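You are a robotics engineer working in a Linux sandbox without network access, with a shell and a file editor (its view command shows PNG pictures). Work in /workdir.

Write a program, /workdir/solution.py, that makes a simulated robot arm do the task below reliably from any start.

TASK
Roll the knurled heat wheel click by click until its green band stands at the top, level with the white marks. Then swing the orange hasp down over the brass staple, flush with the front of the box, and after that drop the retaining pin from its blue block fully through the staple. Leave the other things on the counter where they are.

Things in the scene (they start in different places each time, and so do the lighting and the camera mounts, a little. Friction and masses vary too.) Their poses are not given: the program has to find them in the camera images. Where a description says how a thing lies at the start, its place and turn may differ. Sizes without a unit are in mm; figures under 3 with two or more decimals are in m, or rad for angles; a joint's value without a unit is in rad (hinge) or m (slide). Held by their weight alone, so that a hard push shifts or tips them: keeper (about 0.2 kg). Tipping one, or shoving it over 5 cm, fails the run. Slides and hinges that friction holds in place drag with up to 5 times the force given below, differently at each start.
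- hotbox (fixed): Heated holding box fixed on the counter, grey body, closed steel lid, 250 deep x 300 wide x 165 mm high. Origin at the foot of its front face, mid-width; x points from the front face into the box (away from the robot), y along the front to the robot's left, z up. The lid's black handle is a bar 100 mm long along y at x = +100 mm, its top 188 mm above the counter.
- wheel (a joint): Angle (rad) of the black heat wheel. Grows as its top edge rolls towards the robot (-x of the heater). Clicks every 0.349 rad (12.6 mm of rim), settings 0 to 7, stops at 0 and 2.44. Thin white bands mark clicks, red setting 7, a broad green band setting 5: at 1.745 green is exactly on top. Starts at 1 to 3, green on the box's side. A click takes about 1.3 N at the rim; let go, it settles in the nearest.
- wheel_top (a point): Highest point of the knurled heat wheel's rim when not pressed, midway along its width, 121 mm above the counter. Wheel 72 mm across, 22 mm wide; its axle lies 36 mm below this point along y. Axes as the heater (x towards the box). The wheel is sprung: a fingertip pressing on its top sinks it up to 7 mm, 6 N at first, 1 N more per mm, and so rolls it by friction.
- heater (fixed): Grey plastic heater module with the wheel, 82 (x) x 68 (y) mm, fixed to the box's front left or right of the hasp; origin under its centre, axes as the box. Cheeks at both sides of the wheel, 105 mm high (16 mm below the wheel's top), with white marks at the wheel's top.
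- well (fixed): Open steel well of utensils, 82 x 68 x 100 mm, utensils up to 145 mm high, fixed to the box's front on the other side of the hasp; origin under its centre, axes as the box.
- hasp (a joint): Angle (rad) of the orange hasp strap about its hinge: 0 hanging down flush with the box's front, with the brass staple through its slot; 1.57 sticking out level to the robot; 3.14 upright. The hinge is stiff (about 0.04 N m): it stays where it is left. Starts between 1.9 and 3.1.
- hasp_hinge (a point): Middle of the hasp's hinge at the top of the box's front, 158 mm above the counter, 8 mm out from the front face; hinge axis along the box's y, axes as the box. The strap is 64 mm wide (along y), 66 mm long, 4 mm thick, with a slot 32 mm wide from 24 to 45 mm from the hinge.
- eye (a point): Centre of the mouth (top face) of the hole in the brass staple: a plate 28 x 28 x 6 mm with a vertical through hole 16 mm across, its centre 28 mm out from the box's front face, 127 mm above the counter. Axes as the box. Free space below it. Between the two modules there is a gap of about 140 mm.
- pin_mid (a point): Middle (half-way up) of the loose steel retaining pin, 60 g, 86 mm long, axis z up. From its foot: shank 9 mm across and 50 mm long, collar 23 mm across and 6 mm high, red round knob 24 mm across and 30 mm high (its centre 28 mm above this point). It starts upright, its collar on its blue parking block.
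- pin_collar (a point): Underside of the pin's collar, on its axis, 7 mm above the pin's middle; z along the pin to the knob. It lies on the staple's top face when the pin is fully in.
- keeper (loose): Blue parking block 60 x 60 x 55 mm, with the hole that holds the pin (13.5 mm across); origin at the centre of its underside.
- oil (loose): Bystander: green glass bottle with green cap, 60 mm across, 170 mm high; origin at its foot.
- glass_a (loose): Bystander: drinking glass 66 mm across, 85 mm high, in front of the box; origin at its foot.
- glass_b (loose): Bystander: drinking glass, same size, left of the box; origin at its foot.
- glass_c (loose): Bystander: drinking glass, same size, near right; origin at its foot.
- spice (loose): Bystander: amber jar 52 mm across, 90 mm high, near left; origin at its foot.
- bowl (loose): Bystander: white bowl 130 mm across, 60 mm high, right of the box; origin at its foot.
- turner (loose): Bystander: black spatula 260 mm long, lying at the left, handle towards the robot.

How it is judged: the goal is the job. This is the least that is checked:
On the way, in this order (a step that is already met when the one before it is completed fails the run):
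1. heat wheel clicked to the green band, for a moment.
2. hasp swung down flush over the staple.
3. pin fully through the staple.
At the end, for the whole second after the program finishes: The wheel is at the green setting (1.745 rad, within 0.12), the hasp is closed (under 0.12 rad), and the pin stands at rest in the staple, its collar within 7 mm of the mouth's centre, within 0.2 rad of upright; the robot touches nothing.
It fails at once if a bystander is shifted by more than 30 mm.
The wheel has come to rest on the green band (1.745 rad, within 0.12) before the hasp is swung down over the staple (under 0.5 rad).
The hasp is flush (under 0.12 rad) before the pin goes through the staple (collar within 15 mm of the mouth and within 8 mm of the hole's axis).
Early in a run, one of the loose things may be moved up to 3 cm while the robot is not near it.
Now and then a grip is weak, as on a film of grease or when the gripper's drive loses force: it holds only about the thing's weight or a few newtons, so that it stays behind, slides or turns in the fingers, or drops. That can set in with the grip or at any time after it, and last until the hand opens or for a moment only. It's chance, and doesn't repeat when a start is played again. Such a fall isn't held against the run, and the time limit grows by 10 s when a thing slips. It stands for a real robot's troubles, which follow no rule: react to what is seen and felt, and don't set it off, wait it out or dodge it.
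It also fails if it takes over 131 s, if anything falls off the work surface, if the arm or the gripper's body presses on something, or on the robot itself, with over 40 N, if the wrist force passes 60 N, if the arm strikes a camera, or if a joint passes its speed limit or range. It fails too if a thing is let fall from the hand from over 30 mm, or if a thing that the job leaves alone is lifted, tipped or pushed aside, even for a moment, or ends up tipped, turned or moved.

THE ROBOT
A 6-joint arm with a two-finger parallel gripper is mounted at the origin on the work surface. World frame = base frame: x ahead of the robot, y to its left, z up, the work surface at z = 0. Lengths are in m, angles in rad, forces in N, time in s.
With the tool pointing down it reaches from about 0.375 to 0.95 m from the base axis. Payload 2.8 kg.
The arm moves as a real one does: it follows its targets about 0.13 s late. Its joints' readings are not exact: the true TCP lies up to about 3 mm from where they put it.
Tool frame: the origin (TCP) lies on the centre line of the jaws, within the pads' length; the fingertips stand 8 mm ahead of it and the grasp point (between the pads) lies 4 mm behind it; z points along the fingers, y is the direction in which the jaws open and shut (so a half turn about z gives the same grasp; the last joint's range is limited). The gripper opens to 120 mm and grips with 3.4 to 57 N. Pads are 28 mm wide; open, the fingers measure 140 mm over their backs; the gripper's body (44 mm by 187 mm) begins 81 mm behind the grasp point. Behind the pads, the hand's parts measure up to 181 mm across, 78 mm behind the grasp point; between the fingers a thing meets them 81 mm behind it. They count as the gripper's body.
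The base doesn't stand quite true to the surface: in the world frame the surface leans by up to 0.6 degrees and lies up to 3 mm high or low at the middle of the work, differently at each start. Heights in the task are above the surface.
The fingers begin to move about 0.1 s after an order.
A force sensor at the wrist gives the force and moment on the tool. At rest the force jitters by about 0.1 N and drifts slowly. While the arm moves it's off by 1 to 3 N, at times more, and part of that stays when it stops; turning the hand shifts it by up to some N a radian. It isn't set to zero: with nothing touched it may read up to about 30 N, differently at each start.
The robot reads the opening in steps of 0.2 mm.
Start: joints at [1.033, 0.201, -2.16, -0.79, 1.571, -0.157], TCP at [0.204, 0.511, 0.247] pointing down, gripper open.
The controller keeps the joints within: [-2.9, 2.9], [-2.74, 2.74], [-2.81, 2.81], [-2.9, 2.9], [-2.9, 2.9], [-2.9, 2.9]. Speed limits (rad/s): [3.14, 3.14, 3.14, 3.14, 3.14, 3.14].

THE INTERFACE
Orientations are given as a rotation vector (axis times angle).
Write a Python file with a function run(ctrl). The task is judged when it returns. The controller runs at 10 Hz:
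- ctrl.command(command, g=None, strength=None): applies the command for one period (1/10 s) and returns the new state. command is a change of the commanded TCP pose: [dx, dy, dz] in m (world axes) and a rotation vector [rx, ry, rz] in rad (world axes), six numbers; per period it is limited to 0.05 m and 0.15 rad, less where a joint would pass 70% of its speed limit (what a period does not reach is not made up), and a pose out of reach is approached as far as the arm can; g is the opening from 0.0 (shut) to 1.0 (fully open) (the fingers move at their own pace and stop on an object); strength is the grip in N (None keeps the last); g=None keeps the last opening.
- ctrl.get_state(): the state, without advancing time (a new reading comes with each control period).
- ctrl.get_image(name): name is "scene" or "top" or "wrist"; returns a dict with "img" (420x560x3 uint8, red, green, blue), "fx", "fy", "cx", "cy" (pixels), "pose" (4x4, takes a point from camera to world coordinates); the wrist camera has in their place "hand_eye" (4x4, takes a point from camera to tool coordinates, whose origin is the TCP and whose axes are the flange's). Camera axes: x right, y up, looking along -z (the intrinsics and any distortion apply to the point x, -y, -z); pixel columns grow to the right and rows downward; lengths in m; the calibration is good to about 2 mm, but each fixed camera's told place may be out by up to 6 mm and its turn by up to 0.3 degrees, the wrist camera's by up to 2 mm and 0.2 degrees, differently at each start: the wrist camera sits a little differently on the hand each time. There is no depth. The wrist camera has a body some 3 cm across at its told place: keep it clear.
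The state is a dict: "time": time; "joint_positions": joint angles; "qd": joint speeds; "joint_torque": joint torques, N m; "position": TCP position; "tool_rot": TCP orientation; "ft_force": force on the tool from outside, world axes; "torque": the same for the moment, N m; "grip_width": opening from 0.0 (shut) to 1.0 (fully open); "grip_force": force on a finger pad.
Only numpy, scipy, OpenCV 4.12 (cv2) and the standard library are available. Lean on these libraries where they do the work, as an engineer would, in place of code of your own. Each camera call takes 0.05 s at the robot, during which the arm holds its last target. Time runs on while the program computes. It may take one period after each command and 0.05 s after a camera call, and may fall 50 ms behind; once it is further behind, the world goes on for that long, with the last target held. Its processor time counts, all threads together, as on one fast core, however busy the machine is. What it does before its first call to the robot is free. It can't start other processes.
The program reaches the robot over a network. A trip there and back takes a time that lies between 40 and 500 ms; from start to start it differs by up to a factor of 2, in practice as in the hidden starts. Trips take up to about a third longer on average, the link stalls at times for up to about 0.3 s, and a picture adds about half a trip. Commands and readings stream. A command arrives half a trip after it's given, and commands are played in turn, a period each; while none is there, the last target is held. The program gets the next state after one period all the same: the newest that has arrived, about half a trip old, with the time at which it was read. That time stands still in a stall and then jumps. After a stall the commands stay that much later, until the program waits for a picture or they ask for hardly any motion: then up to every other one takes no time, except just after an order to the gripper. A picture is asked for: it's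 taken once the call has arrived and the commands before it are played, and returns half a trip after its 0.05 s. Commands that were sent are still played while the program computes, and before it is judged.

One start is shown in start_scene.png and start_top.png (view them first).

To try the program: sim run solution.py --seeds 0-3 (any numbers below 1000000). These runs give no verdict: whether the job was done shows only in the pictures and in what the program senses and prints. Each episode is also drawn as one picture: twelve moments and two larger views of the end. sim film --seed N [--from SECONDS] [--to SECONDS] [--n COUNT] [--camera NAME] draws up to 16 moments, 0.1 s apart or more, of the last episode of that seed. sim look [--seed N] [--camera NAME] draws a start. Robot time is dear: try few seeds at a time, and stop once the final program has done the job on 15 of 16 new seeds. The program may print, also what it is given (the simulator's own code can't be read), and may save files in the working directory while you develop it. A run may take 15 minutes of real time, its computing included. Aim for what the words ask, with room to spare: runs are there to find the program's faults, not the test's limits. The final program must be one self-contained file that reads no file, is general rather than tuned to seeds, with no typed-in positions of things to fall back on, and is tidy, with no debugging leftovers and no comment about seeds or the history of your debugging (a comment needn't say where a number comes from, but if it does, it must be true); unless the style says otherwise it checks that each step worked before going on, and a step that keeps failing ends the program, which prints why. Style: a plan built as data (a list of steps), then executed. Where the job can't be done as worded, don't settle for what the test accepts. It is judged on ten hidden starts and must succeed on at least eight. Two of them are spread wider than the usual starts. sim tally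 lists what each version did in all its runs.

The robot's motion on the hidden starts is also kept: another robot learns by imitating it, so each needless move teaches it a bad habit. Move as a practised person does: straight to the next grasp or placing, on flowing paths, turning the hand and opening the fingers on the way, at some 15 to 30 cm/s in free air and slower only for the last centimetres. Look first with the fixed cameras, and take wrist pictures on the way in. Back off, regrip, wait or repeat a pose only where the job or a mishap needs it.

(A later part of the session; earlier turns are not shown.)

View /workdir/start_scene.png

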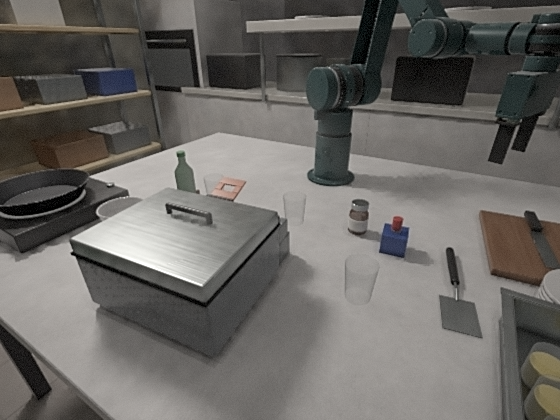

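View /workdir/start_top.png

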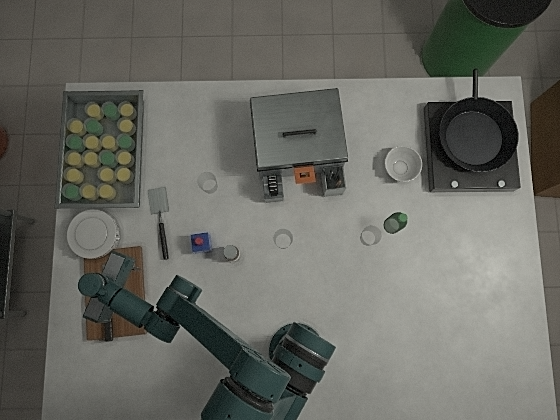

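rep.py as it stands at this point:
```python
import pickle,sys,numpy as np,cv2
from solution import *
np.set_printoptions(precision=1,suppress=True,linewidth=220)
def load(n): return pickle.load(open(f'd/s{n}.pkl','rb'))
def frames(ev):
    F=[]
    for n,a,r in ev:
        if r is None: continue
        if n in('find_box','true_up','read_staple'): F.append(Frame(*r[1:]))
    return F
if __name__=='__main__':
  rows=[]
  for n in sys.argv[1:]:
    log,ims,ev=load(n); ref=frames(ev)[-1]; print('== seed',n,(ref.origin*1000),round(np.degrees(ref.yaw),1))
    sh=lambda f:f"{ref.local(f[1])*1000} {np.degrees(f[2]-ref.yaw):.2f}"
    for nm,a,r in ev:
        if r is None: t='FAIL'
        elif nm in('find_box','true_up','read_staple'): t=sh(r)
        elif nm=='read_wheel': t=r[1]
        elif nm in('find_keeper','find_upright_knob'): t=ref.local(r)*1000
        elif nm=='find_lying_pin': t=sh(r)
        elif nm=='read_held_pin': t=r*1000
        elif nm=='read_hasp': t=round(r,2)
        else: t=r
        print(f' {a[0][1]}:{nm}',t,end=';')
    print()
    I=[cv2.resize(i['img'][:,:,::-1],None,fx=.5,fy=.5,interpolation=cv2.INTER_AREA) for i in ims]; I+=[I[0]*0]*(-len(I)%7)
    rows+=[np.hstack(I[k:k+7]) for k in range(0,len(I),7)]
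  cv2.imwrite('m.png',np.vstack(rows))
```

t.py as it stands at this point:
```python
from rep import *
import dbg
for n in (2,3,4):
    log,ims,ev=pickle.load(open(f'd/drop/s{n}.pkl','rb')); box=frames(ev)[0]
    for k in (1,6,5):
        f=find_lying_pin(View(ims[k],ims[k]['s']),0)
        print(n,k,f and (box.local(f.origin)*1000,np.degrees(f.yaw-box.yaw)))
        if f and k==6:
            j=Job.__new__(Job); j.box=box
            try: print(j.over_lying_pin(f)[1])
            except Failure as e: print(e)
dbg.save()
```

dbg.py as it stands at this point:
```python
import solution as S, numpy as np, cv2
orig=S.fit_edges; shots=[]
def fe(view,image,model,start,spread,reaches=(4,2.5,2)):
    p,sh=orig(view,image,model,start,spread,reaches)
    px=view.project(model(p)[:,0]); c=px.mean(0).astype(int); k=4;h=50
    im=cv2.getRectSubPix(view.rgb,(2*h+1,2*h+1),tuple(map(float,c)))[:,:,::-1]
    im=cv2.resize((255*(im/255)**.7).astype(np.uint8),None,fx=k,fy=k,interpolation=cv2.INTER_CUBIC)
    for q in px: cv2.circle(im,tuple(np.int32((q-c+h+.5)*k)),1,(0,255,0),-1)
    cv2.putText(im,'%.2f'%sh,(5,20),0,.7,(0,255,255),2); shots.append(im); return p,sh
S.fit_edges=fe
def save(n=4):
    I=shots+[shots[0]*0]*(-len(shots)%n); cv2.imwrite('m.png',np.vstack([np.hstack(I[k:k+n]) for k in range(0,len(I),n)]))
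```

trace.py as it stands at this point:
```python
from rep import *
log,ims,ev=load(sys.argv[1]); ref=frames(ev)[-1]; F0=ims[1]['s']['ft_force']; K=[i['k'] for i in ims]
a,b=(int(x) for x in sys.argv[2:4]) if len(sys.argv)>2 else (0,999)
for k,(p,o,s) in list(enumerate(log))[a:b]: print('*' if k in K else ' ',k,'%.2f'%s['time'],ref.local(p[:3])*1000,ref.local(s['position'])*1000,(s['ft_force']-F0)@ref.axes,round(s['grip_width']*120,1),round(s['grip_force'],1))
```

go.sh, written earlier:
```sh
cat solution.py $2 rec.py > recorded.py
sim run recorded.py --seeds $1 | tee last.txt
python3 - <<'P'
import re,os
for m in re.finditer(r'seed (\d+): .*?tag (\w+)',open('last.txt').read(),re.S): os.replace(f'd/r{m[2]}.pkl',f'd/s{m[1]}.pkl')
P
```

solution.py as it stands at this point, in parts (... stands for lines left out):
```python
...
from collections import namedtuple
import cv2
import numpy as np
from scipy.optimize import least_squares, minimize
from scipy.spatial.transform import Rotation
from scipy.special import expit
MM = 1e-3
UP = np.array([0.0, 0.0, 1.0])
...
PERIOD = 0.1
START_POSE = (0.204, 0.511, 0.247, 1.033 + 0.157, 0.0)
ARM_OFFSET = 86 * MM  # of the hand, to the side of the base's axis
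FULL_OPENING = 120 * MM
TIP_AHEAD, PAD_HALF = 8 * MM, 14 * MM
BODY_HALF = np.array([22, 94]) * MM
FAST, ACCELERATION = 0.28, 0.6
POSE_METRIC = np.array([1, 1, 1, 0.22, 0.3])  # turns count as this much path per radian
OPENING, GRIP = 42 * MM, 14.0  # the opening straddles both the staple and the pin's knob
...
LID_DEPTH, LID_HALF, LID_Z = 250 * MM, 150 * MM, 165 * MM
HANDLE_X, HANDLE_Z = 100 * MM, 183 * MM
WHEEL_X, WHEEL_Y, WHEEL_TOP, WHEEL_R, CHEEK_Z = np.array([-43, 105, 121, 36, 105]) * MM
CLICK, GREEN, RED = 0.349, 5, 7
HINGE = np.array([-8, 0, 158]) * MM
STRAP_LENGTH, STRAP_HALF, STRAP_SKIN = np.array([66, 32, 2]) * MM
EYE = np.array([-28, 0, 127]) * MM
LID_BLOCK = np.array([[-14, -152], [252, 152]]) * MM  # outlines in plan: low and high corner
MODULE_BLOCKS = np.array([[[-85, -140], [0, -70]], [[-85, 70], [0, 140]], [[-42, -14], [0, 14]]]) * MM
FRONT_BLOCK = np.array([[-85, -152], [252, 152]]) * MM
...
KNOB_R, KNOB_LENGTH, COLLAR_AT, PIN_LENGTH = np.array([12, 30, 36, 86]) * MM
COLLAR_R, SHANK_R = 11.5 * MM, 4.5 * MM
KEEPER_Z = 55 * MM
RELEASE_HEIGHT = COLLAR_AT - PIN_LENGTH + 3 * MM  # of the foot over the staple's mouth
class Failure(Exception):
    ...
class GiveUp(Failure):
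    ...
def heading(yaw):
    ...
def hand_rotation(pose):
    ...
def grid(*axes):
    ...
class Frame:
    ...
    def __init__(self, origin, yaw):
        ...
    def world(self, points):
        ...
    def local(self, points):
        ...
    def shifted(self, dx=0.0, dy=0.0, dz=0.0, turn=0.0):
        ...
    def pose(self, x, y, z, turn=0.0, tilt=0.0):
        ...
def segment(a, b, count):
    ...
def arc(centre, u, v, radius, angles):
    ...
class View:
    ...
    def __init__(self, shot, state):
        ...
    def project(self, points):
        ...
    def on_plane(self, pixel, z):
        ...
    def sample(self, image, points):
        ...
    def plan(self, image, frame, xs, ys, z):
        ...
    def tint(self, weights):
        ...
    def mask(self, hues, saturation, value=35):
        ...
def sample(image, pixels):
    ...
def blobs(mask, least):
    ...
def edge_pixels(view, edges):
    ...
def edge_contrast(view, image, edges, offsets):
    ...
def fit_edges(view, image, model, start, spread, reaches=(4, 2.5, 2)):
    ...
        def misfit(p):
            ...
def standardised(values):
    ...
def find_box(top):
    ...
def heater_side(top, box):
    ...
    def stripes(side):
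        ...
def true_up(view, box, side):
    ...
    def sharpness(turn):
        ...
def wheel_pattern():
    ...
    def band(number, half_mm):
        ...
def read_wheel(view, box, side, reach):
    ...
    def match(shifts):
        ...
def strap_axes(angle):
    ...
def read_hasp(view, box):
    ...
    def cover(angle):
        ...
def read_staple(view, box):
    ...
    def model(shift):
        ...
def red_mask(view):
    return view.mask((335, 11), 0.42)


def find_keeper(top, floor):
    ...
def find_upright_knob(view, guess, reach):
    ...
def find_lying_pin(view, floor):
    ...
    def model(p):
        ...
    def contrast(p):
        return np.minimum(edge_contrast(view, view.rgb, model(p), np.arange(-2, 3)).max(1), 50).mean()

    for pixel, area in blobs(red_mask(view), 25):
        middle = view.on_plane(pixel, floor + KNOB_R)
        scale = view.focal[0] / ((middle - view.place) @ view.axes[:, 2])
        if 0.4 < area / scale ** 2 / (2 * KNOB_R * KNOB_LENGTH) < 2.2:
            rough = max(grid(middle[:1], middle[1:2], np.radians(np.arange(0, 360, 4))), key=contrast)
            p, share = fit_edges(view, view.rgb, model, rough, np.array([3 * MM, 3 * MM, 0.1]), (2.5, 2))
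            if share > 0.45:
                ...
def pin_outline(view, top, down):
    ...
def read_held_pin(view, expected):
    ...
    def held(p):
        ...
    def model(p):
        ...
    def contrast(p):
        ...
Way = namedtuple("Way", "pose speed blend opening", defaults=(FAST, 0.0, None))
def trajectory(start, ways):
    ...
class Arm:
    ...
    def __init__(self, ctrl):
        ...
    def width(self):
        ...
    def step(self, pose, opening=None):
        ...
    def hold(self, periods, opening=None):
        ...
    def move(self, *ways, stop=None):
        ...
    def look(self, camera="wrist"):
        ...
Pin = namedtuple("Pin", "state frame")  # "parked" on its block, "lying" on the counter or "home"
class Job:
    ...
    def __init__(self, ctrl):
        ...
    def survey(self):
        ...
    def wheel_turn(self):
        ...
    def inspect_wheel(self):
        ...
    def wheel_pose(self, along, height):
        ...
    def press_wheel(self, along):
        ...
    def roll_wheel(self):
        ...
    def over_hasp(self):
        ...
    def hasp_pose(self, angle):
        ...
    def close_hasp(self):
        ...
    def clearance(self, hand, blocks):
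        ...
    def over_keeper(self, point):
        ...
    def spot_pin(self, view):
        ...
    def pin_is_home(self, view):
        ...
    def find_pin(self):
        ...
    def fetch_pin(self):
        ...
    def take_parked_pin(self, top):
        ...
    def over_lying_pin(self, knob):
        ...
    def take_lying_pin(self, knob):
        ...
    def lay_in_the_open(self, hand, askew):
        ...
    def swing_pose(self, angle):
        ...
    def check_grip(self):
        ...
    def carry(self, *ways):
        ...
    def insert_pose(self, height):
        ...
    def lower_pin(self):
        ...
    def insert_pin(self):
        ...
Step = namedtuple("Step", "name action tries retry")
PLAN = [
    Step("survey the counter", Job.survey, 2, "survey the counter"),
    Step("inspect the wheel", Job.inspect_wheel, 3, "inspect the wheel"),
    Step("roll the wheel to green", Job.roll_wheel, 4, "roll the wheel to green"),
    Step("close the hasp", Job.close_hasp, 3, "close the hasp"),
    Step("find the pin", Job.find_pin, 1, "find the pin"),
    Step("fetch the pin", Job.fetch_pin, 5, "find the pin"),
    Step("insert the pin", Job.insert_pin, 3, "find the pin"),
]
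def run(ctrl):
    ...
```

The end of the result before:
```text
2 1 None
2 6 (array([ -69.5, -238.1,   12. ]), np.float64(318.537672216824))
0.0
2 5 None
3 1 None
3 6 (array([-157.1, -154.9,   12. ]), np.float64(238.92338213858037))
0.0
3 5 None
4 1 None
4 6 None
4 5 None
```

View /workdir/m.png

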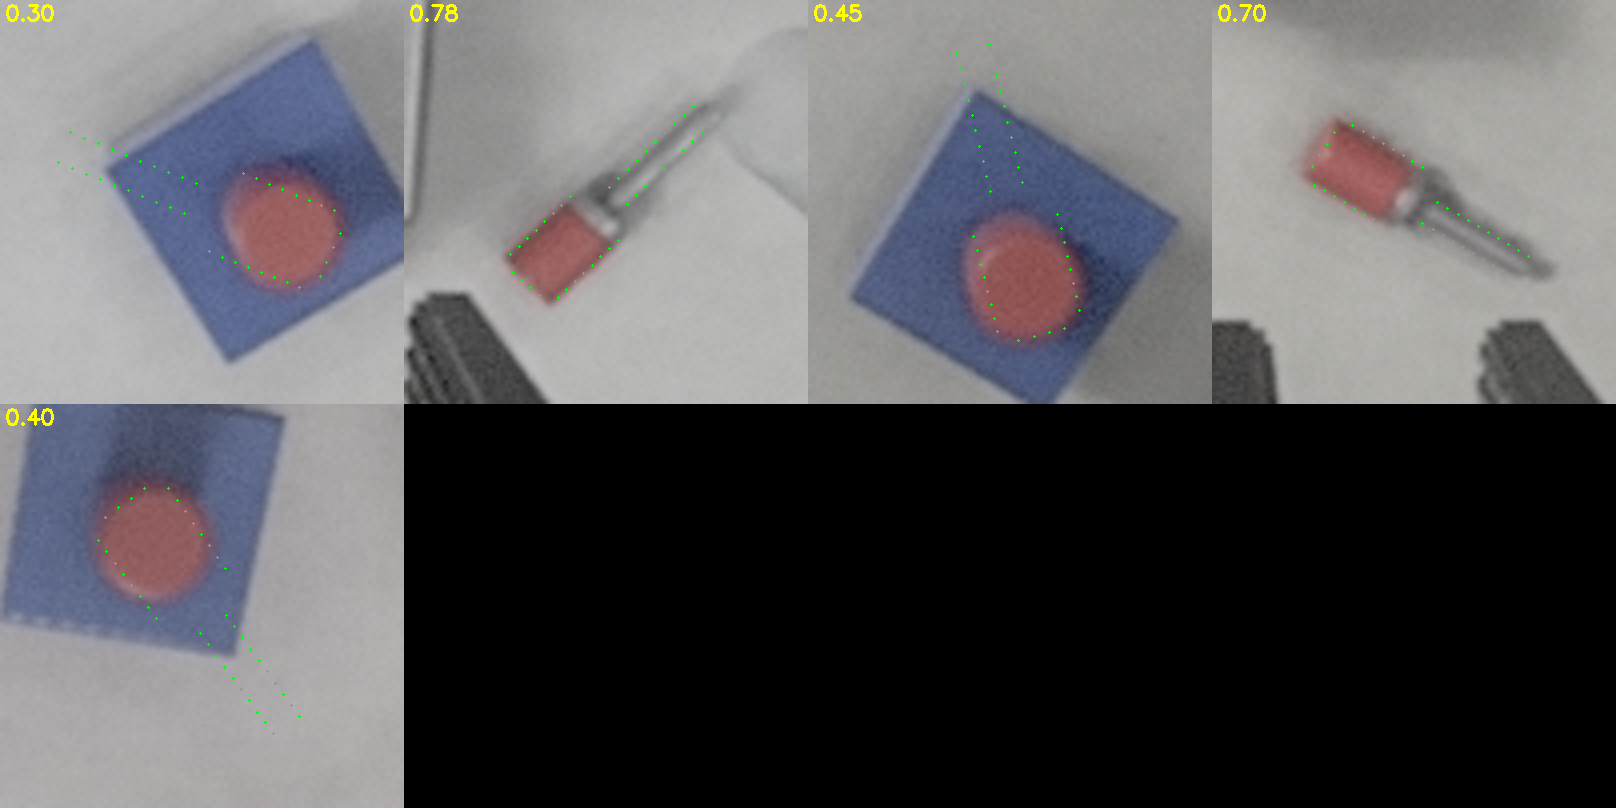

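```bash
cd /workdir; python3 - <<'E'
from rep import *
for n,k in ((4,1),(4,6),(3,1),(3,6),(2,6)):
    log,ims,ev=pickle.load(open(f'd/drop/s{n}.pkl','rb')); v=View(ims[k],ims[k]['s'])
    hsv=cv2.cvtColor(cv2.GaussianBlur(v.rgb,(3,3),.6),cv2.COLOR_RGB2HSV)
    m=v.mask((335,35),.22); nn,lab,st,c=cv2.connectedComponentsWithStats(m.astype(np.uint8))
    for i in range(1,nn):
        if st[i,4]>100:
            h=hsv[lab==i]; print(n,k,c[i],st[i,4],np.percentile((h[:,0]+180)%360-180,[10,50,90]),np.percentile(h[:,1]*100,[10,50,90]))
E
```

```text
4 1 [272.1   5.1] 115 [14.2 17.2 19. ] [23.6 29.1 33.8]
4 1 [310.8 171.8] 586 [-16.   -1.9  -0.9] [39.6 46.  47.3]
4 6 [284.1 161.2] 2746 [10.2 13.8 21.9] [27.2 35.1 42.1]
4 6 [311.7 199.7] 431 [-1.6  0.   0.6] [26.6 36.8 44.7]
4 6 [401.4 202.7] 135 [16.2 18.6 22.3] [22.9 26.1 29.1]
3 1 [308.6 181.1] 624 [-15.4  -0.7   0.8] [43.2 51.9 55. ]
3 6 [99.5 66.4] 1855 [15.9 18.  19.3] [27.4 38.1 43.6]
3 6 [315. 204.] 455 [0.3 1.1 4.4] [28.3 49.4 53.5]
2 6 [383.  233.9] 369 [0.1 0.5 1.3] [28.7 46.7 50.2]
2 6 [156.4 271.5] 5125 [18.3 19.1 20. ] [33.1 46.4 51.8]
```

```bash
cd /workdir; sed -i 's/view.mask((335, 11), 0.42)/view.mask((335, 7), 0.26)/; s/            if share > 0.45:/            if share > 0.5:/' solution.py; python3 t.py
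cat > drop.py <<'E'

_st0=Arm.step; _dr={'n':0,'p0':None}
def _step(self,pose,opening=None):
    if self.opening==0.0 and 0.02<self.width<0.027 and _dr['p0'] is None: _dr['p0']=self.pose.copy()
    if _dr['p0'] is not None and _dr['n']==0 and np.linalg.norm(pose[:2]-_dr['p0'][:2])>0.03: _dr['n']=1
    if 1<=_dr['n']<=3:
        opening=0.03 if _dr['n']<3 else 0.0; _dr['n']+=1
    _st0(self,pose,opening)
Arm.step=_step
E
bash go.sh 2-3 drop.py; python3 rep.py 2 3
```

View /workdir/m.png

```text
2 1 None
2 6 (array([ -69.5, -238.2,   12. ]), np.float64(318.3319496701499))
0.0
2 5 None
3 1 None
3 6 (array([-157. , -154.4,   12. ]), np.float64(238.8041810337999))
0.0
3 5 None
4 1 (array([-194.1, -161.1,   12. ]), np.float64(316.64641537224895))
4 6 None
4 5 None
seed 2: ran (43.94 s, 0.89 s of it while the program computed)
  peaks (forces smoothed over 0.04 s; joint_speed as a share of its limit): {'wrist_N': 20.72, 'joint_speed': 0.42}
  printed:
    Could not fetch the pin: the pin slipped out of the fingers. Trying again.
    Done: the wheel is on green, the hasp is shut and the pin stands in the staple.
    tag 042b68cb
seed 3: ran (23.85 s, 0.73 s of it while the program computed)
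  peaks (forces smoothed over 0.04 s; joint_speed as a share of its limit): {'wrist_N': 9.16, 'joint_speed': 0.35}
  printed:
    Could not close the hasp: the staple is not in clear view. Trying again.
    Could not close the hasp: the staple is not in clear view. Trying again.
    Stopped: could not close the hasp: the staple is not in clear view.
    tag 045febfc
seed 2 drawn, picture: /workdir/pics/film_12_2.png
seed 3 drawn, picture: /workdir/pics/film_12_3.png
2 run
== seed 2 [545.9  23.1  -1.6] -28.0
 0:find_box [8.  4.6 1.6] 0.50; 0:heater_side -1; 0:find_keeper [ 119.5 -416.1   56.6]; 1:read_wheel 1; 1:true_up [ 1.6 -1.1  1.6] 0.05; 1:read_hasp 2.72; 2:read_wheel 5; 2:true_up [ 0.  -0.8  0. ] 0.00; 2:read_hasp 2.74; 3:read_hasp 0.02; 3:read_staple [-1.3 -0.   0. ] 0.00; 3:read_hasp 0.0; 4:find_upright_knob [ 124.5 -427.2   88.9]; 5:find_upright_knob FAIL; 5:find_upright_knob FAIL; 5:find_lying_pin [ 108.8 -232.    12. ] 272.67; 6:find_lying_pin [ 109.3 -229.1   12. ] 271.51; 7:read_staple [0. 0. 0.] 0.00; 7:read_held_pin [  2.   -0.3 -11.2 135.3]; 8:find_upright_knob [-31.3   0.4 163. ];
== seed 3 [701.7 -16.9  -0.4] -1.6
 0:find_box [ 2.6 -2.4  0.4] -0.90; 0:heater_side 1; 0:find_keeper [-330.5 -407.3   55.4]; 1:read_wheel 2; 1:true_up [-0.8 -0.2  0.4] 0.00; 1:read_hasp 2.94; 2:read_wheel 5; 2:true_up [0. 0. 0.] 0.00; 2:read_hasp 2.92; 3:read_hasp 0.02; 3:read_staple FAIL; 4:read_hasp 0.02; 4:read_staple FAIL; 5:read_hasp 0.02; 5:read_staple FAIL;
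```

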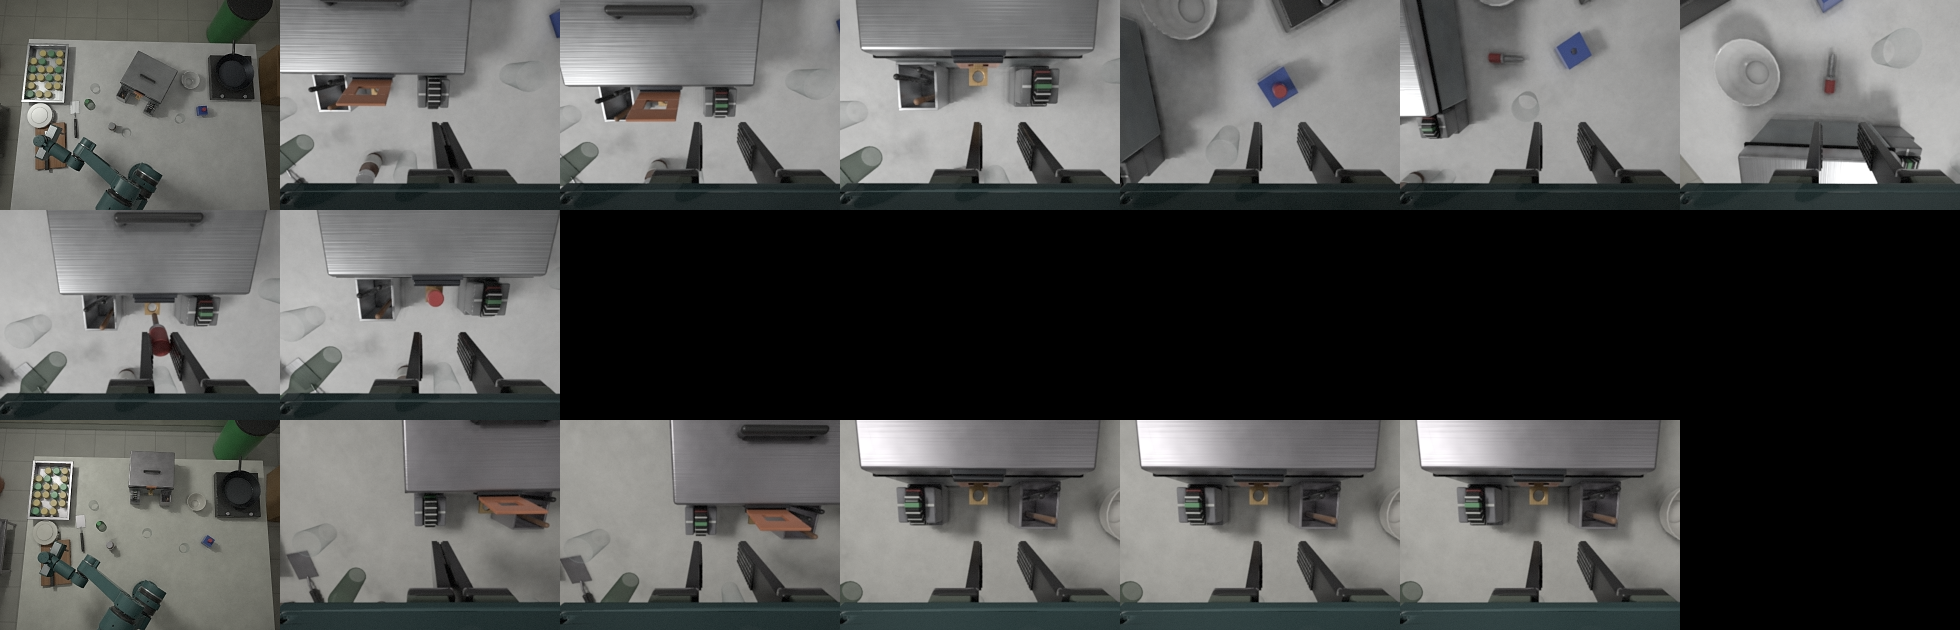

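```bash
cd /workdir; cat > t.py <<'E'
from rep import *
import dbg
log,ims,ev=load(3); box=frames(ev)[-1]
v=View(ims[3],ims[3]['s'])
try: read_staple(v,box)
except Failure as e: print(e)
c=v.project(box.world(EYE))
for t in (v.tint([.5,.5,-1])*300, v.rgb@np.float32([.5,.5,-1])*4):
    dbg.shots.append(cv2.cvtColor(cv2.resize(np.uint8(np.clip(cv2.getRectSubPix(t,(101,101),tuple(c)),0,255)),None,fx=4,fy=4),cv2.COLOR_GRAY2BGR))
log,ims,ev=load(2)
read_held_pin(View(ims[7],ims[7]['s']),np.array([.004,0,-.011,0]))
log,ims,ev=pickle.load(open(f'd/drop/s4.pkl','rb'));v=View(ims[6],ims[6]['s']); print(blobs(red_mask(v),25));find_lying_pin(v,0)
dbg.save()
E
python3 t.py; python3 trace.py 2 225 400 | awk 'NR%2==0'
```

View /workdir/m.png

```text
the staple is not in clear view
[(array([311.7, 199.7]), np.int32(390))]
  226 26.26 [  72.8 -270.1  224.8] [  42.4 -327.8  241.4] [-0.5 -1.2 -0.4] 41.9 0.0
  228 26.37 [  85.2 -246.5  216.7] [  49.2 -315.2  236.9] [-0.1 -0.3 -1.3] 41.9 0.0
  230 26.66 [  96.1 -225.7  209.5] [  67.4 -281.   224.9] [ 0.6  1.3 -0.1] 41.9 0.0
  232 26.88 [ 103.4 -211.9  204.7] [  76.9 -263.7  219. ] [-0.2 -0.7 -0.9] 41.9 0.0
  234 27.07 [ 107.1 -204.9  202.3] [  88.1 -242.3  211.2] [-0.6  1.1 -0.8] 41.9 0.0
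  236 27.25 [ 107.5 -204.1  202. ] [  97.1 -225.4  205. ] [ 0.3  0.3 -1.1] 41.9 0.0
  238 27.47 [ 107.5 -204.1  202. ] [ 103.7 -212.7  200.5] [ 0.1 -0.3 -0.6] 41.9 0.0
  240 28.20 [ 107.9 -208.6  191.5] [ 107.9 -204.3  200.9] [ 0.  -0.2 -0.3] 41.9 0.0
  242 28.36 [ 108.8 -218.2  165.7] [ 108.1 -204.3  201.1] [-0.2 -0.2 -0.5] 41.9 0.0
  244 28.61 [ 109.1 -221.   145.7] [ 112.7 -205.6  195.2] [0.7 1.  0.6] 41.9 0.0
  246 28.78 [ 109.1 -221.1  126.1] [ 111.6 -214.2  171.8] [ 0.4  0.2 -0.1] 41.9 0.0
  248 29.00 [ 109.1 -221.1  106.5] [ 111.8 -219.   148.5] [ 0.4 -0.2  0.1] 41.9 0.0
  250 29.19 [ 109.1 -221.1   86.9] [ 110.  -220.5  128.9] [ 0.1 -0.7 -0.4] 41.9 0.0
  252 29.39 [ 109.1 -221.1   67.3] [ 110.3 -221.1  112.2] [ 0.6 -0.3 -0. ] 41.9 0.0
  254 29.59 [ 109.1 -221.1   47.7] [ 109.9 -221.3   92.3] [ 0.5 -0.3  0.2] 41.9 0.0
  256 29.80 [ 109.1 -221.1   34.6] [ 108.5 -221.2   71.1] [-0.  -0.5 -0.3] 41.9 0.0
  258 30.00 [ 109.1 -221.1   26.8] [ 106.4 -221.1   50.4] [-0.2 -0.7 -0.4] 41.9 0.0
  260 30.21 [ 109.1 -221.1   18.9] [ 108.4 -221.2   35.6] [-0.6  0.2 -0.6] 41.9 0.0
  262 30.41 [ 109.1 -221.1   13. ] [ 109.6 -221.3   28.1] [-0.2 -0.  -0.1] 41.9 0.0
  264 30.56 [ 109.1 -221.1   13. ] [ 109.6 -221.3   22.5] [ 0.1 -0.2 -0.4] 41.9 0.0
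  266 30.63 [ 109.1 -221.1   13. ] [ 109.8 -221.3   19.9] [-0.5 -0.6 -0.1] 41.9 0.0
  268 31.00 [ 109.1 -221.1   15.9] [ 109.7 -221.1   12.7] [ 0.2 -0.2 -0.1] 41.9 0.0
  270 31.21 [ 109.1 -221.1   39.4] [ 109.8 -221.2   12.7] [-0.1 -0.5 -0.1] 28.4 0.0
  272 31.41 [ 109.1 -221.1   78.6] [ 109.7 -221.2   12.7] [-0.1 -0.3 -0.3] 23.9 13.8
  274 31.59 [ 109.1 -221.1  118.1] [ 109.7 -221.2   12.7] [ 0.1 -0.4 -0.9] 23.9 13.8
  276 31.79 [ 109.1 -221.1  157.7] [ 112.4 -221.3   31.3] [ 0.7 -0.6 -1.5] 23.9 13.8
  278 32.01 [ 106.4 -218.6  191.8] [ 112.9 -221.3   71.3] [-0.3  0.4 -0.9] 23.9 13.8
  280 32.21 [  90.8 -204.5  202. ] [ 112.8 -221.3  111.1] [-0.1  0.1 -1.2] 23.9 13.8
  282 32.36 [  63.8 -180.   202. ] [ 109.3 -221.1  138.7] [-0.   0.8 -0.2] 23.9 13.8
  284 32.59 [  35.3 -154.1  202. ] [ 107.2 -221.   181.3] [ 0.2 -0.8 -0.5] 23.9 13.8
  286 32.81 [   6.8 -128.2  202. ] [  99.  -211.4  203.3] [ 1.  -0.3 -0.3] 23.9 13.8
  288 33.01 [ -21.6 -102.3  202. ] [  70.4 -188.3  201.2] [ 0.5 -0.3 -1.3] 23.9 13.8
  290 33.20 [-50.1 -76.4 202. ] [  43.8 -163.3  201.7] [ 1.1 -0.3 -2. ] 23.9 13.8
  292 33.41 [-78.6 -50.5 202. ] [  14.4 -136.1  202. ] [-0.2 -0.1 -1.2] 23.9 13.8
  294 33.60 [-106.1  -25.5  202. ] [ -12.6 -111.1  202.1] [-0.  -0.2 -0.9] 23.9 13.8
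  296 33.77 [-126.1   -7.3  199.6] [-37.4 -88.2 202.3] [-0.4 -0.6 -0.9] 23.9 13.8
  298 33.96 [-134.    -0.1  177. ] [-63.2 -64.2 202.4] [ 0.7 -1.3 -1.4] 23.9 13.8
  300 34.20 [-134.1   -0.   147.4] [-96.8 -33.3 202.5] [ 0.3  0.1 -0.6] 23.9 13.8
  302 34.38 [-134.1   -0.   119.9] [-116.7  -14.5  201.8] [-0.5 -0.1 -0.8] 23.9 13.8
  304 34.58 [-126.3   -0.   109.5] [-127.5   -2.3  189.4] [-1.1  0.3 -0.6] 23.9 13.8
  306 34.78 [-114.5   -0.   109.4] [-129.3   -0.3  160.5] [ 0.9 -1.  -0.4] 23.9 13.8
  308 35.01 [-102.6   -0.   109.4] [-129.2   -0.2  128.1] [-0.7 -0.3 -1.8] 23.9 13.8
  310 35.20 [-94.8  -0.  114.5] [-129.8   -0.5  111.6] [-1.3  0.1 -1.5] 23.9 13.8
  312 35.41 [-94.9  -0.  126.4] [-114.9    1.3  111.5] [-0.6  0.3  0.2] 23.9 13.8
  314 35.59 [-92.2  -0.  137.9] [-104.7    0.5  110. ] [-0.4 -0.4 -0.8] 23.9 13.8
  316 35.78 [-86.7  -0.  148.3] [-96.8  -0.5 109.2] [ 0.8  0.6 -1.1] 23.9 13.8
  318 36.00 [-78.8  -0.  157.2] [-95.4  -0.4 121.6] [ 0.2  0.1 -1. ] 23.9 13.8
  320 36.15 [-68.9  -0.  163.8] [-94.6  -0.6 130.6] [-1.4 -0.3 -3.6] 23.5 14.0
  322 36.37 [-57.8  -0.  167.8] [-89.2  -0.1 143.4] [-2.   0.1 -3. ] 23.5 14.0
  324 36.61 [-51.3  -0.  170.2] [-79.8  -0.  155.1] [-1.8 -0.3 -2.3] 23.5 14.0
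  326 36.81 [-61.2  -0.  184.3] [-70.1  -0.1 162.2] [-2.1  0.2 -1.5] 23.5 14.0
  328 36.98 [-55.   -0.  211.6] [-61.   -0.1 166.2] [-2.3  0.3 -1.6] 23.5 14.0
  330 37.17 [-47.7  -0.  235.1] [-51.3   0.1 170.7] [-1.3  0.1 -1.3] 23.5 14.0
  332 37.40 [-45.3  -0.  243. ] [-53.6  -1.1 182.2] [-1.2  0.2 -1.4] 23.5 14.0
  334 37.59 [-45.3  -0.  243. ] [-57.7  -2.5 201.2] [-0.1 -1.  -1.4] 23.5 14.0
* 336 38.54 [-44.7  -0.1 240.7] [-44.8  -0.4 242.2] [ 0.  -0.2 -1.2] 23.5 14.0
  338 38.74 [-41.8  -0.2 229.7] [-44.7  -0.4 242.3] [-0.  -0.2 -1. ] 23.5 14.0
  340 38.96 [-40.2  -0.3 217.7] [-43.6  -0.2 243.1] [-0.1 -0.4 -0.8] 23.5 14.0
  342 39.17 [-39.2  -0.3 207.7] [-41.1  -0.5 231.7] [-0.  -0.3 -1.2] 23.5 14.0
  344 39.35 [-38.6  -0.3 201.7] [-40.   -0.6 219.4] [ 0.6 -0.3 -0.9] 23.5 14.0
  346 39.53 [-38.1  -0.3 195.8] [-36.6   0.5 211.7] [ 0.1  0.5 -1. ] 23.5 14.0
  348 39.73 [-36.9  -0.3 183.6] [-37.5  -0.1 203.7] [ 0.1 -0.5 -0.4] 23.5 14.0
  350 39.97 [-35.6  -0.3 169.7] [-37.2  -0.2 196.3] [-0.4 -0.4 -0.6] 23.5 14.0
  352 40.15 [-34.3  -0.3 156.8] [-36.3  -0.3 186.7] [ 0.6 -0.7 -0.7] 23.5 14.0
  354 40.36 [-34.1  -0.3 154.7] [-35.2  -0.4 172. ] [-0.  -0.1 -1.2] 23.5 14.0
  356 40.56 [-34.1  -0.3 154.7] [-32.6  -0.2 160.3] [-0.4 -2.3  5.9] 23.5 14.0
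  358 40.75 [-34.4  -0.3 157.2] [-28.9   1.  159.1] [-4.6 -3.6 21.3] 23.5 14.0
  360 40.97 [-36.4  -0.3 177.4] [-32.5  -0.2 154.8] [ 0.6 -0.1 -0.4] 41.3 0.0
  362 41.14 [-52.4  -0.2 204.4] [-33.6  -0.6 153.9] [ 0.3  0.2 -0. ] 41.9 0.0
  364 41.35 [-69.3  -0.  216.1] [-39.   -2.7 166. ] [ 0.1  0.3 -1.1] 41.9 0.0
  366 41.57 [-75.  -0. 220.] [-44.8  -1.2 200. ] [ 1.3 -1.3  1.2] 41.9 0.0
  368 41.75 [-75.  -0. 220.] [-61.6  -1.6 212.1] [-0.5 -0.2 -0.4] 41.9 0.0
```

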